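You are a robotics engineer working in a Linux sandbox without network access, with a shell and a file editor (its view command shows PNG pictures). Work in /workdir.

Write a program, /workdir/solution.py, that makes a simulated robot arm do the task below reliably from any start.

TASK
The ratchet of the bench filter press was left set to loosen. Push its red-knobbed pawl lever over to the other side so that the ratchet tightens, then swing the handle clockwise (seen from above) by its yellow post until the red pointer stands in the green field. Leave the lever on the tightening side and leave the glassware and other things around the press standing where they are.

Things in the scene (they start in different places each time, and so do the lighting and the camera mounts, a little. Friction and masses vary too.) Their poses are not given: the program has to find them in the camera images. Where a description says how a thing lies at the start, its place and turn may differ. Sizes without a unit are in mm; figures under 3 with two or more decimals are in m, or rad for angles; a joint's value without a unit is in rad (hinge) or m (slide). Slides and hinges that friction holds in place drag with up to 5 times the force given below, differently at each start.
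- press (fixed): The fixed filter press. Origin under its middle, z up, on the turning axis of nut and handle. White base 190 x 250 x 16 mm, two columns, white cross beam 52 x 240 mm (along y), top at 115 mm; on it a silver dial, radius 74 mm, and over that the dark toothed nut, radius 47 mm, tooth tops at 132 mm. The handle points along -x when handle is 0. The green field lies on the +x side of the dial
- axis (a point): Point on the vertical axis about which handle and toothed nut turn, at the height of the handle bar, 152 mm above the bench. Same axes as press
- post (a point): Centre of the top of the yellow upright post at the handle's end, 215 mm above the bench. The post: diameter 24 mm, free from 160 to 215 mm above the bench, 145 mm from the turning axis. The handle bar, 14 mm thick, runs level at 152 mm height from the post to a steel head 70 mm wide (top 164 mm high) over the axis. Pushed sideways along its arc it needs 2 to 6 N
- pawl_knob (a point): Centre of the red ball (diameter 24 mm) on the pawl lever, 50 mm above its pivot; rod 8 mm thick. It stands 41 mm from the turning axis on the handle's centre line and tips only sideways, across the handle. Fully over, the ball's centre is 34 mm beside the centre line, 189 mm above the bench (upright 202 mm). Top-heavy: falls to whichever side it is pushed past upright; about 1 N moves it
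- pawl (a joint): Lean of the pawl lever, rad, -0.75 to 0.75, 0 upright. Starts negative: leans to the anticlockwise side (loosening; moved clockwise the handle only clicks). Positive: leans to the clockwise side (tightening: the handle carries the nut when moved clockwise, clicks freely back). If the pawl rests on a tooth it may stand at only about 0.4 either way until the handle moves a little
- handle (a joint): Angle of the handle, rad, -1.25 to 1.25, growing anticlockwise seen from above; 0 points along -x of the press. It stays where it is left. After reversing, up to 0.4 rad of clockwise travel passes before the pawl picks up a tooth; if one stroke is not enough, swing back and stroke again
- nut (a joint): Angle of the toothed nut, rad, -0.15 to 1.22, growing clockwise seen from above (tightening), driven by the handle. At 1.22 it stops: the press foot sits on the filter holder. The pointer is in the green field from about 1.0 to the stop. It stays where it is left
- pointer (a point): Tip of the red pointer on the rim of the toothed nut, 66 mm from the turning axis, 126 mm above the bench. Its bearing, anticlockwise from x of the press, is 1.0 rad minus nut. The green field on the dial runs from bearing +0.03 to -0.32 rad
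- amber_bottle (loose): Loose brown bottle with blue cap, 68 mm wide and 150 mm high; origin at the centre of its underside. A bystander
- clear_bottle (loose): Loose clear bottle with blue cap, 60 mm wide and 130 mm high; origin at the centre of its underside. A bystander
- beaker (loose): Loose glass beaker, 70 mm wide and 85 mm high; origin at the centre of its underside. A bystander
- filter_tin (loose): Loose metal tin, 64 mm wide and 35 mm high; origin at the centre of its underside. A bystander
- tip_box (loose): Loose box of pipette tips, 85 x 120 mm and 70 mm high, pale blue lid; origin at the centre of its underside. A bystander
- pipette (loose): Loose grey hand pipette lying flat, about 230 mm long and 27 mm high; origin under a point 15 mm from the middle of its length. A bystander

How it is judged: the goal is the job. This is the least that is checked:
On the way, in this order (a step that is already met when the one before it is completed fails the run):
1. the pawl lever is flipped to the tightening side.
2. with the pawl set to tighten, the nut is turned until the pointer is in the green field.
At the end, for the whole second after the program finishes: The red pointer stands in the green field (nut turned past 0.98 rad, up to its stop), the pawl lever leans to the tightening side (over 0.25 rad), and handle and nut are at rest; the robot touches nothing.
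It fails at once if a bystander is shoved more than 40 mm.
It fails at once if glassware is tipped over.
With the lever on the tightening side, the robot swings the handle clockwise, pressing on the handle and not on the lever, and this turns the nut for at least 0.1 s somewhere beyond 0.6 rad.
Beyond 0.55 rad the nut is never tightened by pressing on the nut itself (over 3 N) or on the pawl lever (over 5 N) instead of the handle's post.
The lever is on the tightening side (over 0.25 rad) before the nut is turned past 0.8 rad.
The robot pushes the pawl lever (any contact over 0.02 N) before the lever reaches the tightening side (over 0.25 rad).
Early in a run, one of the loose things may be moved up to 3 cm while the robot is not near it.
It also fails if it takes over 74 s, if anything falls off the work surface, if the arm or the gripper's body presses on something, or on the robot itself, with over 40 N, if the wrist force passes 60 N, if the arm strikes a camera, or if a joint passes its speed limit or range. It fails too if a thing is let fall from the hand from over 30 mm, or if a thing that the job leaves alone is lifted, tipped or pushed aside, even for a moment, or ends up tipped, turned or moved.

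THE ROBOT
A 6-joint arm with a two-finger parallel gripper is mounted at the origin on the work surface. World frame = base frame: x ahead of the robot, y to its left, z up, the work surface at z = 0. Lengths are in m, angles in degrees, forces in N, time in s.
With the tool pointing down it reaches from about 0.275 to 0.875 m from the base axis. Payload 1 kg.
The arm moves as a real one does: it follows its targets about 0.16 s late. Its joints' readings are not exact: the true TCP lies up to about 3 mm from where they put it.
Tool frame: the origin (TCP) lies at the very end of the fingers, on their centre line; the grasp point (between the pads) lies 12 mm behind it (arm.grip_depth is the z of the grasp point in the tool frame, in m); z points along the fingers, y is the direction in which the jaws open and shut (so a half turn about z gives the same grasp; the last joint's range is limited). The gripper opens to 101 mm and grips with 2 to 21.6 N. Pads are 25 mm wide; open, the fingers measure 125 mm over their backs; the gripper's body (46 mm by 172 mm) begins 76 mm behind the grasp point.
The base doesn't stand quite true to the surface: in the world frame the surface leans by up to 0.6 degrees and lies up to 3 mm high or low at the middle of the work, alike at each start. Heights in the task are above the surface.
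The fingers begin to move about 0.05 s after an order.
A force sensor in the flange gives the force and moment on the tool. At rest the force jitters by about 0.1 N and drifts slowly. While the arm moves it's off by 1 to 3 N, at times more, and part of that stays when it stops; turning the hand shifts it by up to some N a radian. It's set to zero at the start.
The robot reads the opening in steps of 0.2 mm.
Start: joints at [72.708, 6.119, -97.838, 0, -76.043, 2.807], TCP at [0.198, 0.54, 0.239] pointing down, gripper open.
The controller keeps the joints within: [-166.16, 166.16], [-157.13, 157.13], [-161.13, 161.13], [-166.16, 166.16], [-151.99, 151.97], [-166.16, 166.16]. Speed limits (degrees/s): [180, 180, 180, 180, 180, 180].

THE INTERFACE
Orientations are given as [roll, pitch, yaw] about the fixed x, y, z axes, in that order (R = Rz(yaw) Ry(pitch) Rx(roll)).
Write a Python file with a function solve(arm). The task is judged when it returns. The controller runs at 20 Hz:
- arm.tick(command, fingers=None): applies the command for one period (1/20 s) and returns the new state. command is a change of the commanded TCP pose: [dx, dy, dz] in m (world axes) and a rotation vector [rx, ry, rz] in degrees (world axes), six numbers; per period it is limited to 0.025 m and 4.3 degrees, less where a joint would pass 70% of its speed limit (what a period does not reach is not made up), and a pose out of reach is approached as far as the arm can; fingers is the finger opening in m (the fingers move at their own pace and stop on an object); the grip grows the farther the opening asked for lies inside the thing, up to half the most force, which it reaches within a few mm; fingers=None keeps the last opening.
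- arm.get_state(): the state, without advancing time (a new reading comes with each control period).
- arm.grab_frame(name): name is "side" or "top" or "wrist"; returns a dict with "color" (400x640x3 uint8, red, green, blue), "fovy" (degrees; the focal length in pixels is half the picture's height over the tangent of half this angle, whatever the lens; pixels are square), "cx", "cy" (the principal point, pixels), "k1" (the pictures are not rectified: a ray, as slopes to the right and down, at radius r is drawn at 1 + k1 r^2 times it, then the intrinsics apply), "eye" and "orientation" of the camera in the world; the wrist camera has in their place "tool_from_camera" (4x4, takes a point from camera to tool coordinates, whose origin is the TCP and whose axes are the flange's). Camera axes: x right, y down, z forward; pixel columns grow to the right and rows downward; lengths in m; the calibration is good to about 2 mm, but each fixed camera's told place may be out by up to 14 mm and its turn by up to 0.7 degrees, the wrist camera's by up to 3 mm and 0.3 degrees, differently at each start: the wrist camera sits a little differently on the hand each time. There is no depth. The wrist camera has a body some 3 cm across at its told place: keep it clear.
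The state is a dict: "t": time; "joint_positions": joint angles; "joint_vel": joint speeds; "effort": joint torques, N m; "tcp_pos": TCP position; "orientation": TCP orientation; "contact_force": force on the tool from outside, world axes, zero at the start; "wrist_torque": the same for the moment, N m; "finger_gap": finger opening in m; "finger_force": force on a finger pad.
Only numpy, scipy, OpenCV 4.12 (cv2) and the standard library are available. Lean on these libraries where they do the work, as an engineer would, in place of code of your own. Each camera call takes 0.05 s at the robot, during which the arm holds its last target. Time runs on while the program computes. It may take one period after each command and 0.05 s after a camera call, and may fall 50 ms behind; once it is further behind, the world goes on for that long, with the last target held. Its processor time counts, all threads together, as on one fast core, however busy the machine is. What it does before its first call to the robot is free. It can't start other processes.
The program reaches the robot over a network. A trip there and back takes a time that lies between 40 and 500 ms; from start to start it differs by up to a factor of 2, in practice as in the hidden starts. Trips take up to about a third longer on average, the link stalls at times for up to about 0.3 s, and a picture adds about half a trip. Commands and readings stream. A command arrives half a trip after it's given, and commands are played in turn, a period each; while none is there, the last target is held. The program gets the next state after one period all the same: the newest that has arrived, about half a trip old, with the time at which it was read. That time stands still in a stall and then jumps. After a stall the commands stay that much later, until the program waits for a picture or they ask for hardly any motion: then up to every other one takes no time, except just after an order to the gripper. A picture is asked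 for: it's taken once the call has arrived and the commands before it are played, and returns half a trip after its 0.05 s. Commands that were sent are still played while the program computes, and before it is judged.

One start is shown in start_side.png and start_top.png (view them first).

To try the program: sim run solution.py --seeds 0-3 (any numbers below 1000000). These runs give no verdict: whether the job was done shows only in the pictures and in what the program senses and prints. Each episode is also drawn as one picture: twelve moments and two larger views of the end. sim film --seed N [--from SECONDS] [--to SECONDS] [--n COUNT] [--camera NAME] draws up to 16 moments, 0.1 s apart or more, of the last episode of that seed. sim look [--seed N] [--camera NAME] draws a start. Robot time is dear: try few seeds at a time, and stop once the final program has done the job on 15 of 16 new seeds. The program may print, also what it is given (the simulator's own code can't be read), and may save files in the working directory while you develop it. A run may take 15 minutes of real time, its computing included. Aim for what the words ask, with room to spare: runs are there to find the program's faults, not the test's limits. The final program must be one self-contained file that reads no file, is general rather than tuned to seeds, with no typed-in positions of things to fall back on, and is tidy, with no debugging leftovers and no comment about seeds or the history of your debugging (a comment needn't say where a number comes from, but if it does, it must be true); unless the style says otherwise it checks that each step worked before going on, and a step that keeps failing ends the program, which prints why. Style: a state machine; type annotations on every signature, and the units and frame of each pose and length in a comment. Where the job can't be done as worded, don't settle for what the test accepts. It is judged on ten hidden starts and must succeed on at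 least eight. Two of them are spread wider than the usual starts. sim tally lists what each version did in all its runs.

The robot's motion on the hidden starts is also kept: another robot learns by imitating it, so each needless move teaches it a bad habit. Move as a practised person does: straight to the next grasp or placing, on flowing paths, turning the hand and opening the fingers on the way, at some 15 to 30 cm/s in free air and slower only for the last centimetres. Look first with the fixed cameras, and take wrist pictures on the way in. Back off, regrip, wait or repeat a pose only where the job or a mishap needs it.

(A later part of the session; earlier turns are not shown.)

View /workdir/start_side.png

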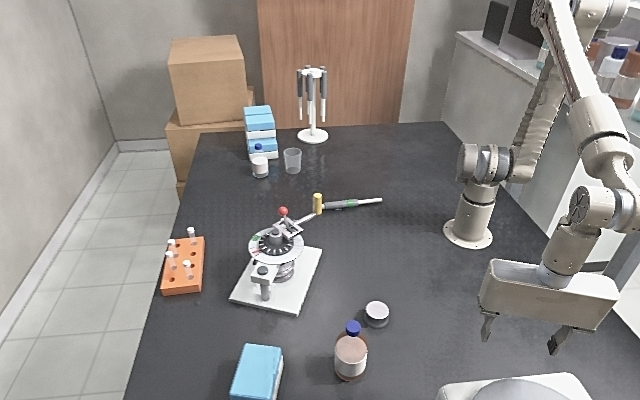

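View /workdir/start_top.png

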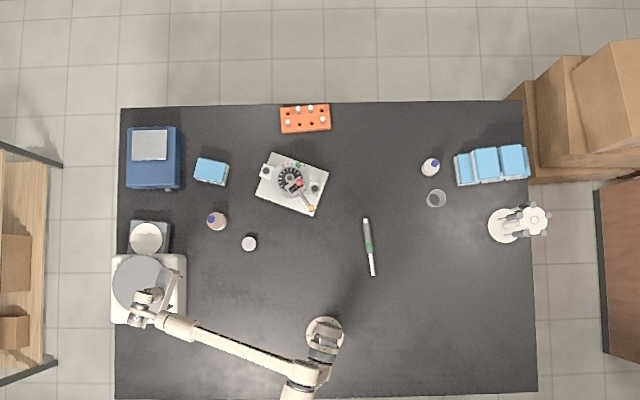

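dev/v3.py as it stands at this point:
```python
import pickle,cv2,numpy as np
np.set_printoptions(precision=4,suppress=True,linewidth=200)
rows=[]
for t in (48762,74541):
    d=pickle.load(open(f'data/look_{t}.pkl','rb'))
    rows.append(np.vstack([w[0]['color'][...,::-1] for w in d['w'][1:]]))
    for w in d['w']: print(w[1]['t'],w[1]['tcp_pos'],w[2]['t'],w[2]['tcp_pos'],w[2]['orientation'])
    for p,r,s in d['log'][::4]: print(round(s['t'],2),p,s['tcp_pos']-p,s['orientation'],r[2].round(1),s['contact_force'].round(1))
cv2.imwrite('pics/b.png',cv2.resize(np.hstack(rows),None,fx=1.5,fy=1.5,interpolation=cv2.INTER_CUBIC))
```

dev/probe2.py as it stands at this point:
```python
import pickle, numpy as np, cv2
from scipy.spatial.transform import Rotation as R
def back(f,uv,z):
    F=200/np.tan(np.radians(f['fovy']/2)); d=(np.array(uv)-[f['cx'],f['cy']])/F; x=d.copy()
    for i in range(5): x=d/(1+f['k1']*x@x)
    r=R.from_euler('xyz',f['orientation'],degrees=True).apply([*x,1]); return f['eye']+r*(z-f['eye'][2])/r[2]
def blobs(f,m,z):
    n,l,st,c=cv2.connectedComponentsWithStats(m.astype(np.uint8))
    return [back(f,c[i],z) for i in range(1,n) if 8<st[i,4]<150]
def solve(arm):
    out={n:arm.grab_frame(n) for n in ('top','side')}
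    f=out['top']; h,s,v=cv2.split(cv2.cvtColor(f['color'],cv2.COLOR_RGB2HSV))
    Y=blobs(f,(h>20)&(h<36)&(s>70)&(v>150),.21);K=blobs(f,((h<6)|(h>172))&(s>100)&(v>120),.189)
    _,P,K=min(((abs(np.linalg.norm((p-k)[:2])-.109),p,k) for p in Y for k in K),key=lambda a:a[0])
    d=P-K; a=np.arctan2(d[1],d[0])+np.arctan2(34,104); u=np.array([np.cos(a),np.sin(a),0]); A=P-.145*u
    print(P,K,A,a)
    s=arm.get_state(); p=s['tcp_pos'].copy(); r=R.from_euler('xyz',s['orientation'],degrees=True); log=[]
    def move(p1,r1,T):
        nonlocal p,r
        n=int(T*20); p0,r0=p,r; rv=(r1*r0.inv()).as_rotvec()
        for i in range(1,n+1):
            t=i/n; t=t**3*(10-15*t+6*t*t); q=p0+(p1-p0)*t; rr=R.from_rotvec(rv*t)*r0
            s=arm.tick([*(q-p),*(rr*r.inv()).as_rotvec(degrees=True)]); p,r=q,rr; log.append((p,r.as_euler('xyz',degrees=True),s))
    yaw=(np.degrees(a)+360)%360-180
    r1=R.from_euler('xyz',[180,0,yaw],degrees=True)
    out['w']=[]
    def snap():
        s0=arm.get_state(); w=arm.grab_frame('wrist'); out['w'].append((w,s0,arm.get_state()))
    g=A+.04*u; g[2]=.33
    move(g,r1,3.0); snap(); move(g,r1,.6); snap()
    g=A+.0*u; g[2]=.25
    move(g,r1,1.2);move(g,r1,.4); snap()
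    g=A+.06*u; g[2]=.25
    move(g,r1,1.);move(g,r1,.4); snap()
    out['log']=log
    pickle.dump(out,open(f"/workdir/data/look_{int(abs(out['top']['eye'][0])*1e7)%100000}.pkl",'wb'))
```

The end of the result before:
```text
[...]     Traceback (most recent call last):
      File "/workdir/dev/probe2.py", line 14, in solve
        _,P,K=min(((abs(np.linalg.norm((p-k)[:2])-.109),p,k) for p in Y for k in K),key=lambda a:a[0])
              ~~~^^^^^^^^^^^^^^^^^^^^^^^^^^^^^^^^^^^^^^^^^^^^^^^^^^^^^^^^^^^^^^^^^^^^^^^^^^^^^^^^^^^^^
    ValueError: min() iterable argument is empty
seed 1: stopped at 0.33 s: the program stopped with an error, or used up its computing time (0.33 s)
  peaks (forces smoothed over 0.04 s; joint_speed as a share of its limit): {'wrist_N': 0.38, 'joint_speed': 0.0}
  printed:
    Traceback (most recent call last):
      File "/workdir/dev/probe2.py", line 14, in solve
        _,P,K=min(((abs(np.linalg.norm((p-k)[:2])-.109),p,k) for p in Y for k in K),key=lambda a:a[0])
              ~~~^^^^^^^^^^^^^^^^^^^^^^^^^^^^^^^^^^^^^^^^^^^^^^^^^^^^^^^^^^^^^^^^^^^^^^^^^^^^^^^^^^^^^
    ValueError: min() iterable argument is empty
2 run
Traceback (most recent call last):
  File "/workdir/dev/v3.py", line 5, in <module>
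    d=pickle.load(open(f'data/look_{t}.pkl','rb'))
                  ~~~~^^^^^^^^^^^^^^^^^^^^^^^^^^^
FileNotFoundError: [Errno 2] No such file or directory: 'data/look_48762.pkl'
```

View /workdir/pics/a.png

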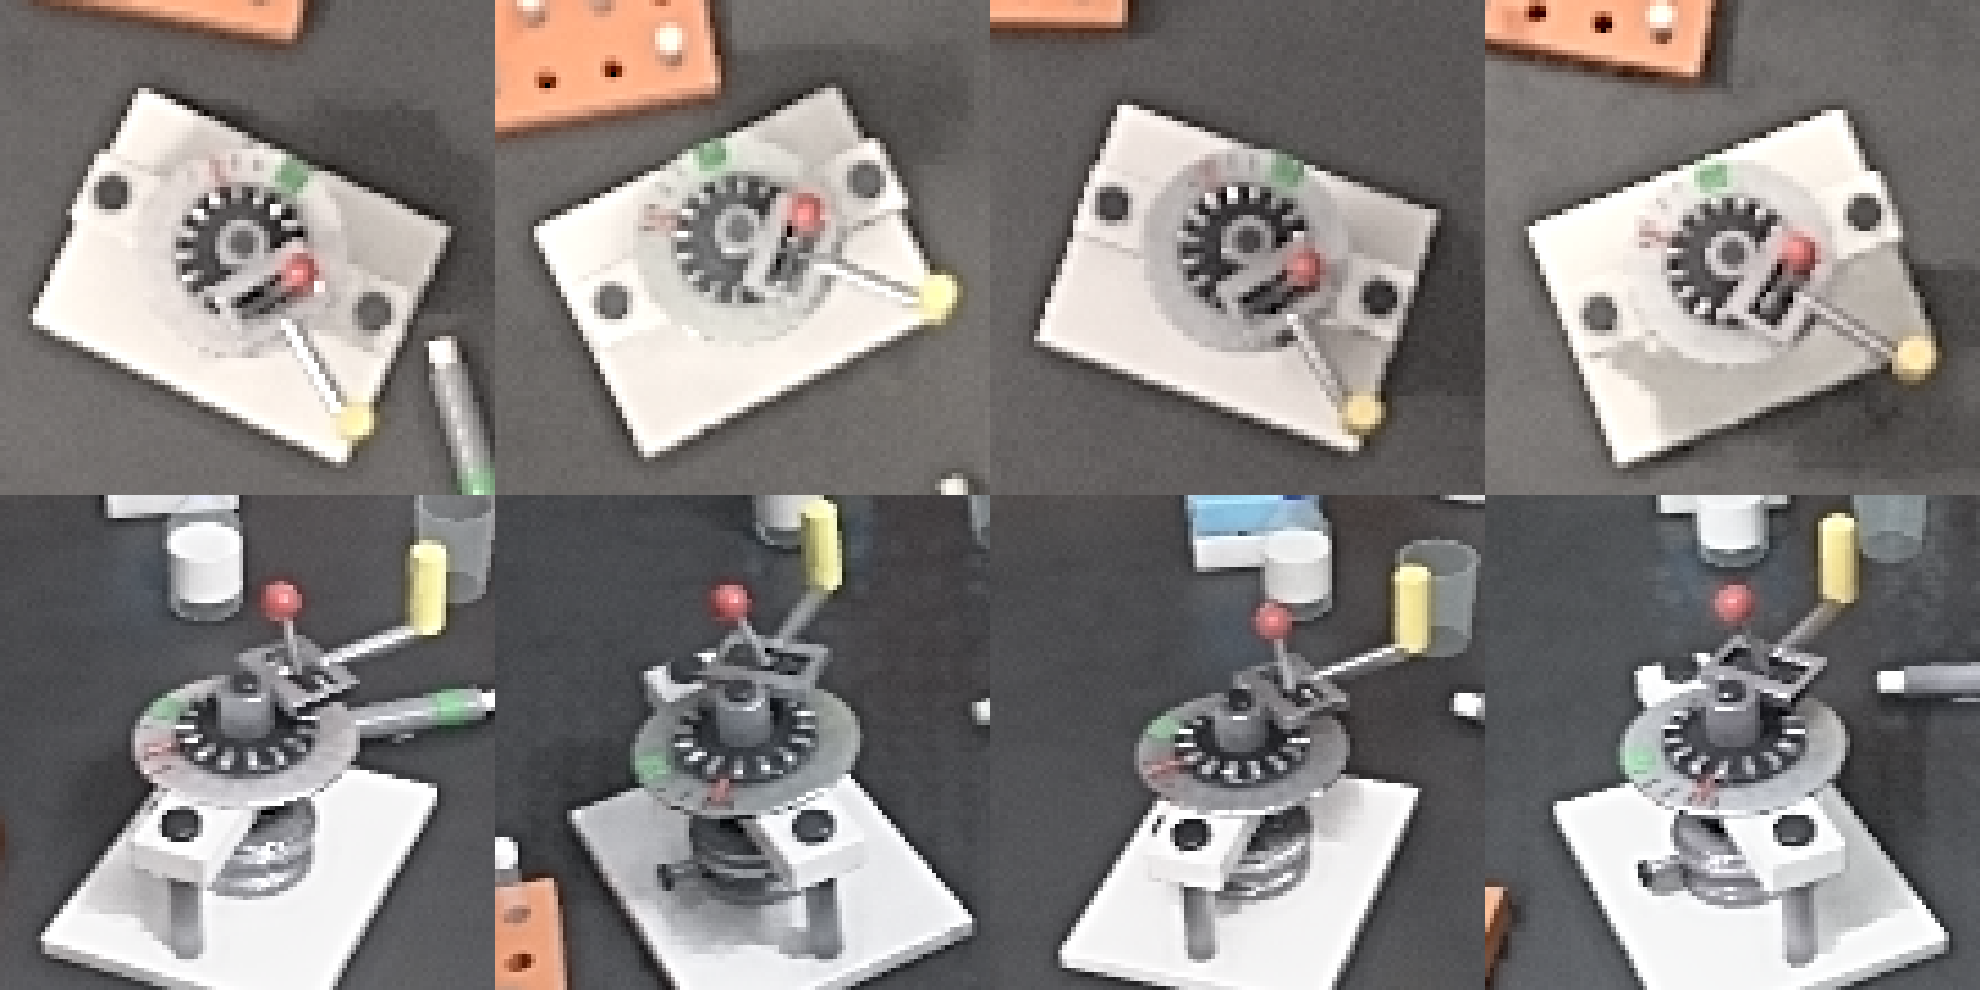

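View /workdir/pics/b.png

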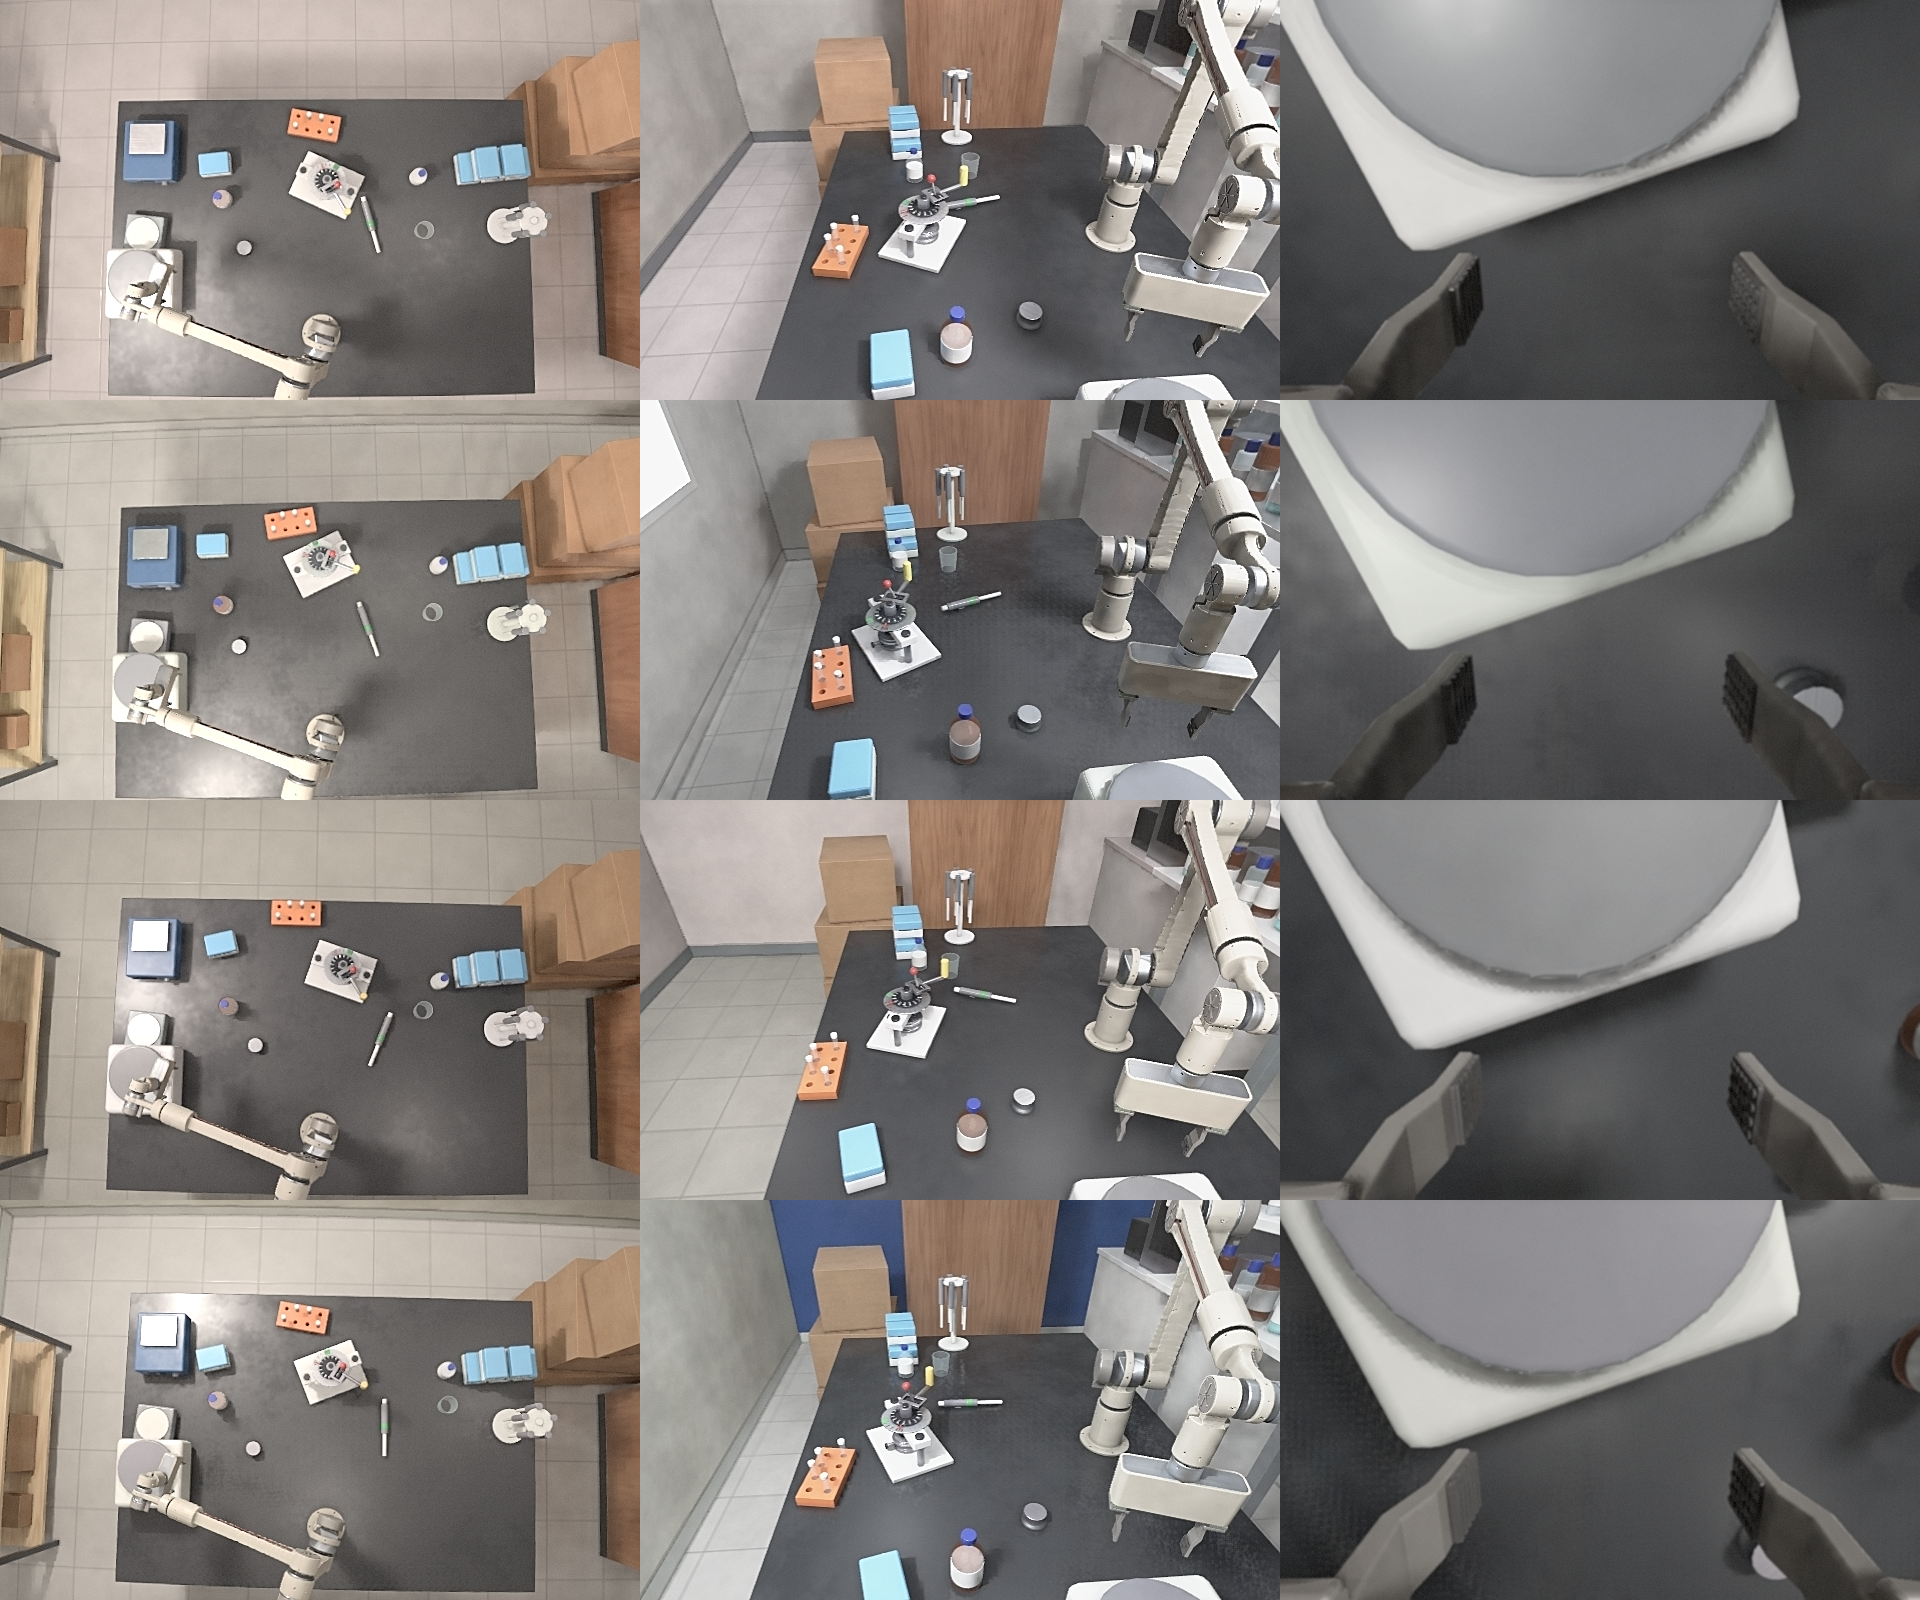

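```bash
cd /workdir; cat > dev/v4.py <<'E'
import pickle,cv2,numpy as np
for t in (48762,74541,58754,79754):
    d=pickle.load(open(f'data/start_{t}.pkl','rb'))
    for n in ('top','side'):
        im=d[n]['color']; hsv=cv2.cvtColor(im,cv2.COLOR_RGB2HSV); h,s,v=cv2.split(hsv)
        for nm,m in (('Y',(h>19)&(h<38)&(s>60)&(v>120)),('R',((h<6)|(h>170))&(s>80)&(v>90)),('G',(h>45)&(h<85)&(s>45)&(v>70))):
            k,l,st,c=cv2.connectedComponentsWithStats(m.astype(np.uint8))
            print(t,n,nm,[(c[i].round().tolist(),int(st[i,4]),np.median(hsv[l==i],0).tolist()) for i in range(1,k) if st[i,4]>8][:6])
E
python3 dev/v4.py
```

```text
48762 top Y [([348.0, 212.0], 26, [24.0, 66.5, 252.0])]
48762 top R [([337.0, 184.0], 27, [1.0, 101.0, 191.0])]
48762 top G [([336.0, 167.0], 13, [56.0, 52.0, 160.0]), ([371.0, 223.0], 24, [59.0, 50.5, 151.5])]
48762 side Y [([323.0, 176.0], 97, [27.0, 76.0, 242.0])]
48762 side R [([291.0, 178.0], 53, [178.0, 99.0, 177.0])]
48762 side G [([329.0, 201.0], 43, [67.0, 56.0, 181.0])]
74541 top Y [([357.0, 170.0], 23, [26.0, 67.0, 250.0])]
74541 top R [([332.0, 153.0], 25, [2.0, 98.0, 210.0])]
74541 top G [([315.0, 143.0], 11, [58.0, 53.0, 166.0]), ([367.0, 227.0], 30, [59.0, 52.0, 166.5])]
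74541 side Y [([267.0, 171.0], 92, [28.0, 81.0, 215.0])]
74541 side R [([246.0, 184.0], 52, [179.0, 97.5, 166.0])]
74541 side G [([331.0, 198.0], 10, [68.0, 51.0, 164.0]), ([332.0, 202.0], 18, [69.0, 63.0, 127.5]), ([229.0, 220.0], 12, [68.0, 50.5, 178.0])]
58754 top Y [([363.0, 196.0], 40, [20.5, 76.5, 235.5])]
58754 top R [([353.0, 169.0], 26, [1.0, 97.5, 169.5])]
58754 top G [([382.0, 238.0], 17, [59.0, 50.0, 142.0])]
58754 side Y [([305.0, 168.0], 121, [25.0, 78.0, 240.0])]
58754 side R [([274.0, 171.0], 35, [179.0, 91.0, 188.0])]
58754 side G [([342.0, 195.0], 28, [66.0, 54.0, 170.0])]
79754 top Y [([364.0, 185.0], 33, [21.0, 74.0, 255.0])]
79754 top R [([343.0, 166.0], 31, [1.0, 100.0, 179.0])]
79754 top G [([327.0, 151.0], 9, [58.0, 51.0, 178.0]), ([385.0, 226.0], 35, [60.0, 57.0, 179.0])]
79754 side Y [([289.0, 177.0], 130, [24.0, 81.5, 234.0])]
79754 side R [([267.0, 186.0], 36, [179.0, 94.5, 194.0])]
79754 side G [([329.0, 202.0], 37, [68.0, 61.0, 192.0]), ([245.0, 221.0], 13, [69.0, 48.0, 217.0])]
```

```bash
cd /workdir; sed -i 's/(h>20)&(h<36)&(s>70)&(v>150)/(h>18)\&(h<36)\&(s>55)\&(v>150)/; s/(s>100)&(v>120)/(s>75)\&(v>90)/' dev/probe2.py; sim run dev/probe2.py --seeds 0-1 && python3 dev/v3.py
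```

View /workdir/pics/b.png

```text
seed 0: ran (8.85 s)
  peaks (forces smoothed over 0.04 s; joint_speed as a share of its limit): {'wrist_N': 0.59, 'joint_speed': 0.29}
  printed:
    [ 0.46730693 -0.09652785  0.21      ] [ 0.5693299  -0.06167129  0.189     ] [ 0.58315978 -0.00933198  0.21      ] -2.4964020011007904
seed 1: ran (8.97 s)
  peaks (forces smoothed over 0.04 s; joint_speed as a share of its limit): {'wrist_N': 1.05, 'joint_speed': 0.28}
  printed:
    [ 0.60586882 -0.1025229   0.21      ] [ 0.67434811 -0.01472618  0.189     ] [0.65510389 0.03386225 0.21      ] -1.9172371492852578
seed 0 drawn, picture: /workdir/pics/film_8_0.png
seed 1 drawn, picture: /workdir/pics/film_8_1.png
2 run
3.2667 [ 0.549  -0.0288  0.3348] 3.4583 [ 0.5515 -0.0321  0.3355] [179.8928  -0.5767  37.0747]
4.05 [ 0.5521 -0.0331  0.3358] 4.2083 [ 0.5521 -0.0331  0.3357] [179.8886  -0.5887  37.0038]
5.8 [ 0.5842 -0.0093  0.2564] 5.9667 [ 0.5841 -0.0092  0.256 ] [179.8566  -0.6072  37.0005]
7.3667 [ 0.5363 -0.045   0.2556] 7.525 [ 0.5363 -0.0451  0.2557] [179.879   -0.5933  37.0148]
0.27 [0.1967 0.5398 0.2328] [-0.  0. -0.] [-179.8776    0.59     69.8652] 69.9 [-0.4 -0.4 -0.2]
0.51 [0.1985 0.5369 0.2333] [-0.0017  0.0029 -0.0006] [-179.8806    0.5944   69.8601] 69.7 [-0.5 -0.4 -0.6]
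0.7 [0.2061 0.5245 0.2354] [-0.008   0.0142 -0.    ] [-179.9299    0.3341   69.8008] 69.0 [-1.2  0.4 -0.6]
0.9 [0.222  0.4988 0.2397] [-0.018   0.0306 -0.0001] [-179.9629    0.0646   69.2874] 67.5 [-0.7  0.7 -0.7]
1.1 [0.2469 0.4585 0.2465] [-0.0294  0.0494 -0.0023] [-179.9929   -0.0518   68.0662] 65.2 [-0.3  0.9 -0.8]
1.31 [0.2801 0.405  0.2556] [-0.0392  0.0659 -0.0046] [179.9828  -0.1303  65.9351] 62.1 [-1.6  1.4 -0.8]
1.5 [0.3196 0.3411 0.2665] [-0.0492  0.0828 -0.0068] [179.9568  -0.2398  63.2398] 58.5 [ 0.5  2.  -0.5]
1.72 [0.3629 0.2711 0.2783] [-0.0516  0.0874 -0.007 ] [179.9101  -0.3795  59.4815] 54.4 [ 1.9  1.9 -0.8]
1.91 [0.407  0.1998 0.2904] [-0.0551  0.0936 -0.0078] [179.8433  -0.4898  55.7281] 50.4 [ 2.1 -0.5 -0.4]
2.1 [0.4487 0.1323 0.3019] [-0.0558  0.0928 -0.009 ] [179.8061  -0.423   51.8146] 46.5 [ 1.7 -0.5  0.2]
2.32 [0.4853 0.0731 0.3119] [-0.047   0.0779 -0.0059] [179.7376  -0.5392  47.5129] 43.1 [2.4 0.2 1. ]
2.5 [0.5145 0.0259 0.3199] [-0.0417  0.0683 -0.0046] [179.7434  -0.5356  44.2389] 40.4 [ 2.9 -1.3 -0.7]
2.72 [ 0.5349 -0.0071  0.3255] [-0.0286  0.0459 -0.0013] [179.771   -0.5261  41.0549] 38.5 [ 3.9  0.1 -1.5]
2.91 [ 0.5465 -0.0258  0.3287] [-0.0186  0.0286  0.0011] [179.7979  -0.5182  39.005 ] 37.4 [ 4.7 -2.6 -0.5]
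3.11 [ 0.5508 -0.0327  0.3299] [-0.008   0.0127  0.0036] [179.8535  -0.5494  37.7238] 37.0 [ 4.8 -1.1 -0.5]
3.49 [ 0.5512 -0.0334  0.33  ] [0.0004 0.0011 0.0056] [179.8926  -0.5781  37.0643] 37.0 [ 3.3 -1.4 -0.1]
3.7 [ 0.5512 -0.0334  0.33  ] [0.0008 0.0006 0.0058] [179.8848  -0.5925  37.0372] 37.0 [ 3.4 -1.4 -0.6]
3.9 [ 0.5512 -0.0334  0.33  ] [0.0008 0.0004 0.0057] [179.888   -0.5885  37.0192] 37.0 [ 3.6 -2.  -0.7]
4.24 [ 0.5512 -0.0334  0.3299] [0.0009 0.0002 0.0058] [179.8873  -0.5891  37.0041] 37.0 [ 3.3 -1.4 -0.1]
4.44 [ 0.5533 -0.0318  0.3248] [-0.0011 -0.0013  0.0108] [179.8863  -0.5906  37.004 ] 37.0 [ 3.7 -1.6 -0.4]
4.66 [ 0.56   -0.0268  0.308 ] [-0.005  -0.0055  0.0244] [179.7594  -0.739   36.9507] 37.0 [ 3.8 -2.4  0.3]
4.85 [ 0.5697 -0.0195  0.2838] [-0.0094 -0.0081  0.0329] [179.8577  -0.6292  36.9733] 37.0 [ 4.2 -3.1 -0.3]
5.05 [ 0.5783 -0.013   0.2622] [-0.0093 -0.0075  0.031 ] [179.925   -0.5492  37.0051] 37.0 [ 4.1 -2.4  0. ]
5.26 [ 0.5826 -0.0097  0.2513] [-0.005  -0.004   0.0192] [179.9529  -0.5033  37.0185] 37.0 [ 4.4 -2.8  0.1]
5.45 [ 0.5832 -0.0093  0.25  ] [-0.0008 -0.0009  0.009 ] [179.9235  -0.5301  37.0155] 37.0 [ 4.  -2.4  0.1]
5.65 [ 0.5832 -0.0093  0.25  ] [ 0.0009 -0.      0.0067] [179.8481  -0.6178  37.0012] 37.0 [ 3.6 -2.   0.1]
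6.01 [ 0.5831 -0.0094  0.25  ] [0.001  0.0002 0.006 ] [179.8588  -0.603   37.0003] 37.0 [ 4.  -2.  -0.1]
6.22 [ 0.5782 -0.0131  0.25  ] [0.0057 0.0038 0.0056] [179.8706  -0.5831  37.001 ] 37.0 [ 4.3 -2.4 -0.1]
6.42 [ 0.5637 -0.024   0.25  ] [0.0152 0.0115 0.005 ] [179.9092  -0.5384  37.0647] 37.0 [ 3.9 -1.6 -0.7]
6.62 [ 0.5465 -0.0369  0.25  ] [0.0191 0.0139 0.0059] [179.8604  -0.5816  37.0285] 37.0 [ 4.3 -1.1 -0.2]
6.81 [ 0.5365 -0.0445  0.25  ] [0.0134 0.0094 0.0064] [179.837   -0.6051  36.9837] 37.0 [ 4.3 -2.4 -0.6]
7.02 [ 0.5352 -0.0454  0.25  ] [0.0039 0.0022 0.0062] [179.8467  -0.6116  36.9716] 37.0 [ 4.  -2.1 -0.6]
7.21 [ 0.5352 -0.0454  0.25  ] [0.0014 0.0005 0.0058] [179.8702  -0.6024  37.0025] 37.0 [ 4.2 -1.5 -0.1]
3.2917 [0.6381 0.0009 0.3343] 3.4917 [ 0.6416 -0.0025  0.3356] [179.9068  -0.592   70.2116]
4.075 [ 0.6424 -0.0034  0.3359] 4.2833 [ 0.6424 -0.0035  0.3359] [179.8853  -0.6042  70.1893]
5.8833 [0.6562 0.0339 0.2565] 6.0583 [0.6561 0.034  0.2561] [179.853   -0.6056  70.1808]
7.4667 [ 0.6357 -0.0219  0.2558] 7.6417 [ 0.6357 -0.022   0.2558] [179.8798  -0.6082  70.2079]
0.34 [0.1967 0.5397 0.2327] [ 0.     -0.     -0.0002] [-179.8796    0.6197   69.8592] 69.9 [ 0.4  0.5 -0.1]
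0.54 [0.1989 0.537  0.2331] [-0.0023  0.0027 -0.0006] [-179.8787    0.6148   69.8603] 69.9 [ 0.   0.9 -0.2]
0.73 [0.2085 0.5253 0.2352] [-0.0095  0.0132  0.0009] [-179.9336    0.2532   69.9266] 69.9 [-0.9  0.9 -1.2]
0.93 [0.2285 0.5009 0.2396] [-0.0212  0.0272  0.0004] [-179.9615    0.051    69.9433] 69.9 [-1.2  1.5 -0.7]
1.14 [0.2597 0.4627 0.2465] [-0.0333  0.0424 -0.0013] [-179.9871   -0.0674   69.947 ] 69.9 [-1.5  1.  -1.1]
1.34 [0.3013 0.4119 0.2555] [-0.0453  0.0576 -0.0036] [179.9977  -0.1461  69.954 ] 69.9 [0.2 0.6 0.4]
1.54 [0.3509 0.3513 0.2664] [-0.0551  0.0701 -0.0053] [179.9329  -0.2354  69.9468] 70.0 [0.4 0.7 0. ]
1.73 [0.4052 0.285  0.2783] [-0.0703  0.0885 -0.0085] [179.9245  -0.3117  70.0233] 70.0 [-0.8  1.8 -0.7]
1.93 [0.4605 0.2174 0.2904] [-0.0749  0.0938 -0.01  ] [179.875   -0.2939  70.0245] 70.0 [ 1.1  1.1 -1.1]
2.14 [0.5129 0.1533 0.3019] [-0.0705  0.0886 -0.0086] [179.8014  -0.4076  70.0213] 70.1 [-0.1  2.7 -0.7]
2.33 [0.5589 0.0972 0.3119] [-0.0658  0.082  -0.0079] [179.8304  -0.3935  70.0132] 70.1 [0.3 0.3 0.1]
2.54 [0.5955 0.0525 0.3199] [-0.0525  0.0649 -0.0053] [179.8665  -0.4025  70.0129] 70.1 [-0.1  1.2 -0.1]
2.74 [0.6211 0.0212 0.3255] [-0.0385  0.0469 -0.0029] [179.9208  -0.4128  70.0178] 70.1 [-0.1 -0.5  0.8]
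2.93 [0.6356 0.0034 0.3287] [-0.0248  0.0293 -0.0006] [179.9731  -0.4259  70.0236] 70.1 [-0.7  0.4  0.7]
3.13 [ 0.641  -0.0031  0.3299] [-0.0112  0.0127  0.002 ] [179.9981  -0.4787  70.0578] 70.2 [-0.4  0.5  0.4]
3.54 [ 0.6415 -0.0038  0.33  ] [0.0003 0.0011 0.0057] [179.8983  -0.5979  70.2215] 70.2 [-0.   1.  -1.1]
3.74 [ 0.6415 -0.0038  0.33  ] [0.0007 0.0007 0.0059] [179.8815  -0.6067  70.2238] 70.2 [ 0.3  1.3 -0.7]
3.94 [ 0.6415 -0.0038  0.33  ] [0.0008 0.0004 0.0059] [179.884   -0.6055  70.2035] 70.2 [ 0.2  1.3 -0.8]
4.33 [ 0.6415 -0.0037  0.3299] [0.0009 0.0003 0.0059] [179.8862  -0.6052  70.189 ] 70.2 [ 0.   1.5 -0.9]
4.53 [ 0.6424 -0.0013  0.3248] [ 0.     -0.0022  0.011 ] [179.8852  -0.6047  70.1891] 70.2 [-0.2  1.5 -1. ]
4.73 [0.6453 0.0066 0.308 ] [-0.0012 -0.0089  0.0255] [179.692   -0.6665  70.123 ] 70.2 [0.  0.4 0.4]
4.92 [0.6494 0.018  0.2838] [-0.0035 -0.0135  0.0346] [179.8349  -0.6203  70.1506] 70.2 [-0.4  0.  -0.5]
5.13 [0.653  0.0281 0.2622] [-0.0036 -0.0123  0.0322] [179.9278  -0.5937  70.1959] 70.2 [0.9 0.5 0.4]
5.32 [0.6549 0.0333 0.2513] [-0.0023 -0.0077  0.0224] [179.9823  -0.5798  70.2133] 70.2 [-0.1  0.4  0.7]
5.53 [0.6551 0.0339 0.25  ] [ 0.     -0.0015  0.0094] [179.9475  -0.5835  70.2072] 70.2 [0.7 0.6 0.3]
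5.72 [0.6551 0.0339 0.25  ] [ 0.001  -0.0001  0.0069] [179.8469  -0.6104  70.1867] 70.2 [-0.5  0.3 -0.1]
6.12 [0.6551 0.0338 0.25  ] [0.001  0.0002 0.0061] [179.8562  -0.6044  70.1838] 70.2 [-0.5  0.3  0.2]
6.32 [0.653 0.028 0.25 ] [0.003  0.006  0.0059] [179.8697  -0.5984  70.1847] 70.2 [-0.9  0.2 -0.1]
6.52 [0.6468 0.0109 0.25  ] [0.0073 0.0193 0.0047] [179.9665  -0.567   70.2721] 70.2 [ 0.3  0.4 -0.2]
6.72 [ 0.6395 -0.0093  0.25  ] [0.0096 0.0242 0.0058] [179.8744  -0.5902  70.2205] 70.2 [-0.3 -0.2 -0.2]
6.9 [ 0.6353 -0.0211  0.25  ] [0.0074 0.0175 0.0061] [179.857   -0.573   70.1525] 70.2 [ 0.3  0.5 -0.9]
7.12 [ 0.6347 -0.0226  0.25  ] [0.0025 0.0042 0.0061] [179.8581  -0.5875  70.1316] 70.2 [-0.8  1.   0.2]
7.31 [ 0.6347 -0.0226  0.25  ] [0.0012 0.001  0.0059] [179.8731  -0.6081  70.188 ] 70.2 [-0.1  0.7  0.3]
```

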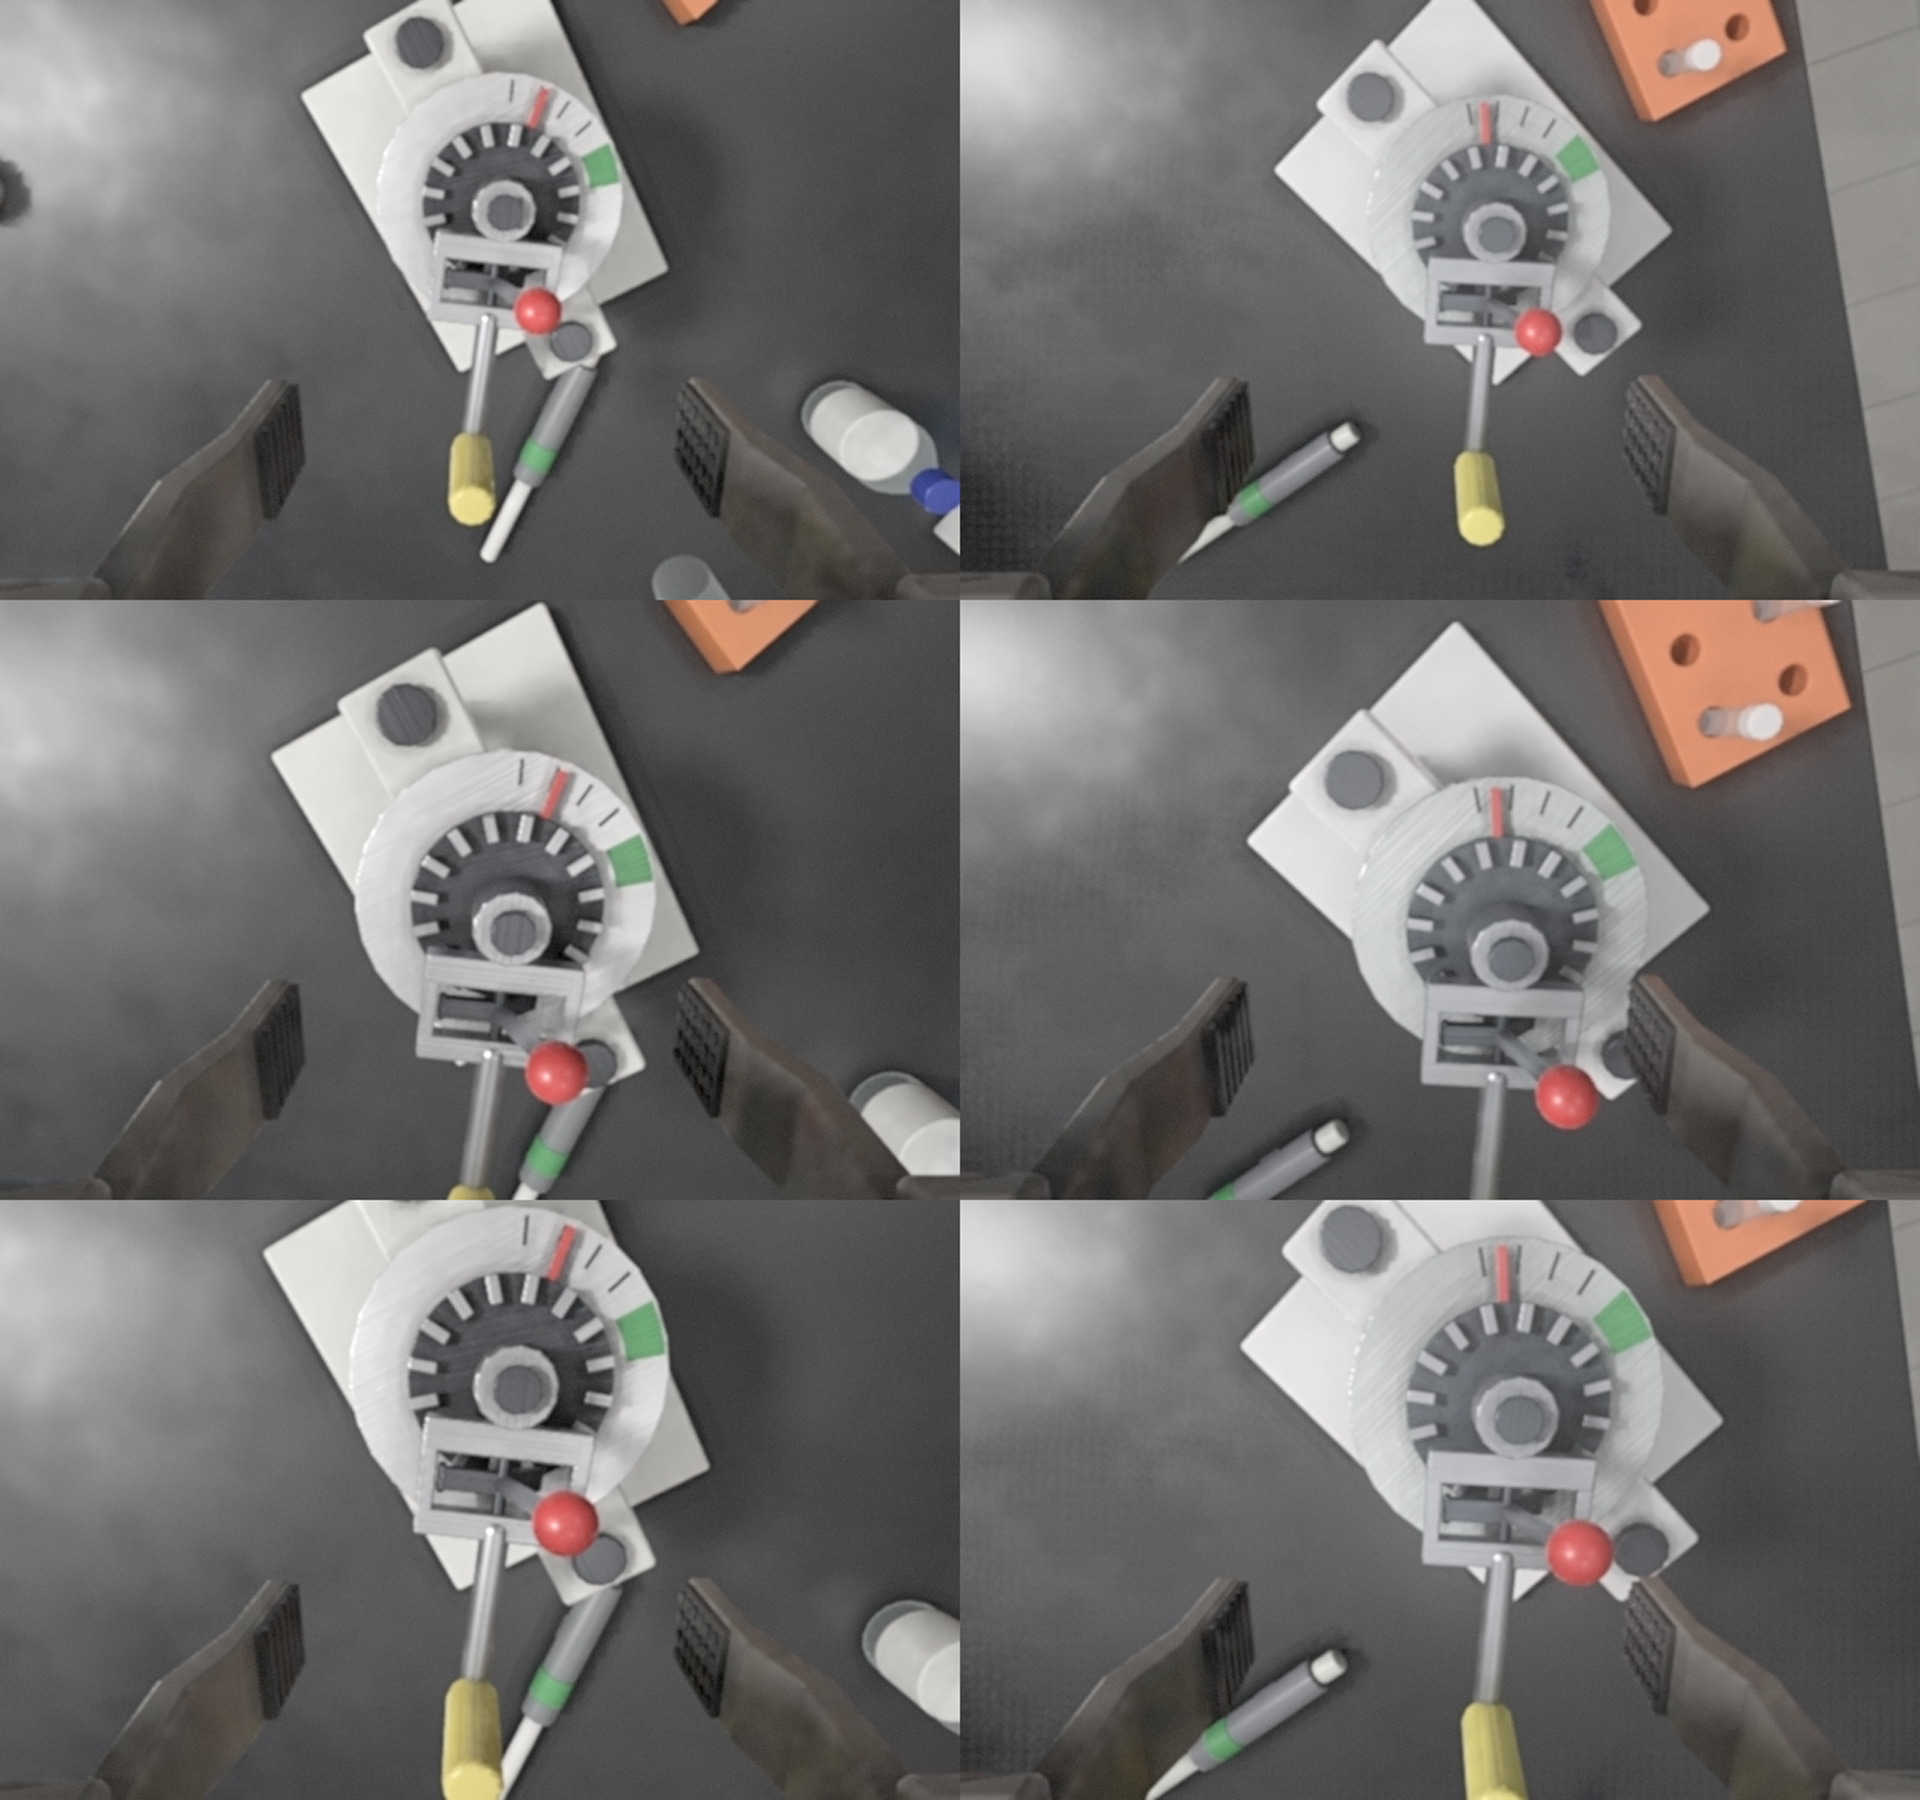

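```bash
cd /workdir; cat > dev/v5.py <<'E'
import pickle,cv2,numpy as np
fr=[]
for t in (48762,74541,58754,79754):
    d=pickle.load(open(f'data/start_{t}.pkl','rb')); fr+=[(n,d[n]) for n in ('top','side')]
for t in (48762,74541): fr.append(('wrist',pickle.load(open(f'data/look_{t}.pkl','rb'))['w'][0][0]))
for n,f in fr:
    lab=cv2.cvtColor(f['color'],cv2.COLOR_RGB2LAB).astype(np.float32); a=lab[...,1]-128;b=lab[...,2]-128
    C=np.hypot(a,b);H=np.degrees(np.arctan2(b,a))
    print(n,np.median(a),np.median(b))
    for nm,m in (('Y',(H>70)&(H<125)&(C>18)),('R',(H>-10)&(H<40)&(C>18)),('O',(H>40)&(H<70)&(C>25)),('G',((H>125)|(H<-170))&(C>11))):
        k,l,st,c=cv2.connectedComponentsWithStats(m.astype(np.uint8))
        o=[(c[i].round().astype(int).tolist(),int(st[i,4]),int(np.median(H[l==i])),int(np.percentile(C[l==i],80))) for i in np.argsort(-st[:,4])[1:7] if st[i,4]>8]
        print('   ',nm,o[:2] if nm=='O' else o)
E
python3 dev/v5.py
```

```text
top 3.0 5.0
    Y [([30, 255], 2775, 74, 21), ([347, 211], 43, 96, 29)]
    R [([337, 184], 37, 25, 33)]
    O [([602, 99], 6847, 62, 26), ([314, 126], 1144, 52, 43)]
    G [([370, 223], 54, 141, 23), ([335, 167], 31, 137, 20)]
side 1.0 1.0
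    Y [([324, 176], 139, 102, 34)]
    R [([291, 178], 67, 21, 35)]
    O [([201, 252], 1600, 56, 37)]
    G [([328, 202], 60, 150, 25), ([265, 202], 25, 149, 17)]
top 1.0 6.0
    Y [([24, 250], 6203, 82, 23), ([356, 169], 52, 101, 30)]
    R [([332, 153], 38, 27, 33)]
    O [([605, 98], 5233, 64, 26), ([290, 123], 1101, 53, 40)]
    G [([367, 228], 55, 142, 23), ([315, 143], 38, 138, 21)]
side 0.0 0.0
    Y [([267, 171], 133, 105, 34)]
    R [([247, 183], 57, 20, 35)]
    O [([192, 279], 1597, 51, 37)]
    G [([331, 200], 41, 152, 20), ([229, 220], 35, 153, 19)]
top 1.0 6.0
    Y [([31, 250], 1797, 75, 20), ([363, 196], 42, 87, 28), ([0, 147], 27, 75, 19)]
    R [([353, 169], 31, 25, 29)]
    O [([296, 113], 1097, 52, 42), ([635, 327], 22, 56, 25)]
    G [([380, 238], 43, 141, 20), ([349, 152], 24, 141, 18)]
side 1.0 3.0
    Y [([304, 168], 144, 98, 35)]
    R [([274, 171], 45, 20, 33)]
    O [([183, 273], 1690, 60, 36)]
    G [([343, 194], 51, 149, 22), ([249, 194], 20, 149, 16)]
top 1.0 6.0
    Y [([29, 217], 4434, 75, 21), ([364, 185], 45, 87, 28), ([1, 130], 29, 75, 19), ([569, 73], 22, 70, 21), ([630, 138], 21, 70, 21), ([623, 93], 19, 70, 21)]
    R [([343, 166], 35, 25, 34)]
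    O [([303, 118], 1048, 54, 38)]
    G [([384, 226], 57, 142, 27), ([327, 152], 34, 139, 21)]
side 0.0 0.0
    Y [([289, 176], 148, 96, 35), ([215, 94], 34, 70, 18), ([184, 98], 16, 70, 18)]
    R [([266, 186], 51, 19, 33)]
    O [([186, 279], 1808, 59, 35)]
    G [([329, 202], 61, 151, 27), ([244, 221], 37, 154, 21)]
wrist 0.0 0.0
    Y [([316, 321], 1585, 98, 38)]
    R [([361, 208], 806, 26, 51), ([361, 72], 168, 23, 34)]
    O [([462, 5], 299, 53, 37)]
    G [([403, 111], 543, 146, 33), ([359, 304], 403, 146, 34)]
wrist 0.0 0.0
    Y [([347, 335], 1618, 100, 38)]
    R [([388, 223], 789, 24, 47), ([352, 83], 139, 22, 30)]
    O [([486, 30], 6106, 49, 36)]
    G [([414, 107], 564, 146, 31), ([197, 334], 355, 147, 30)]
```

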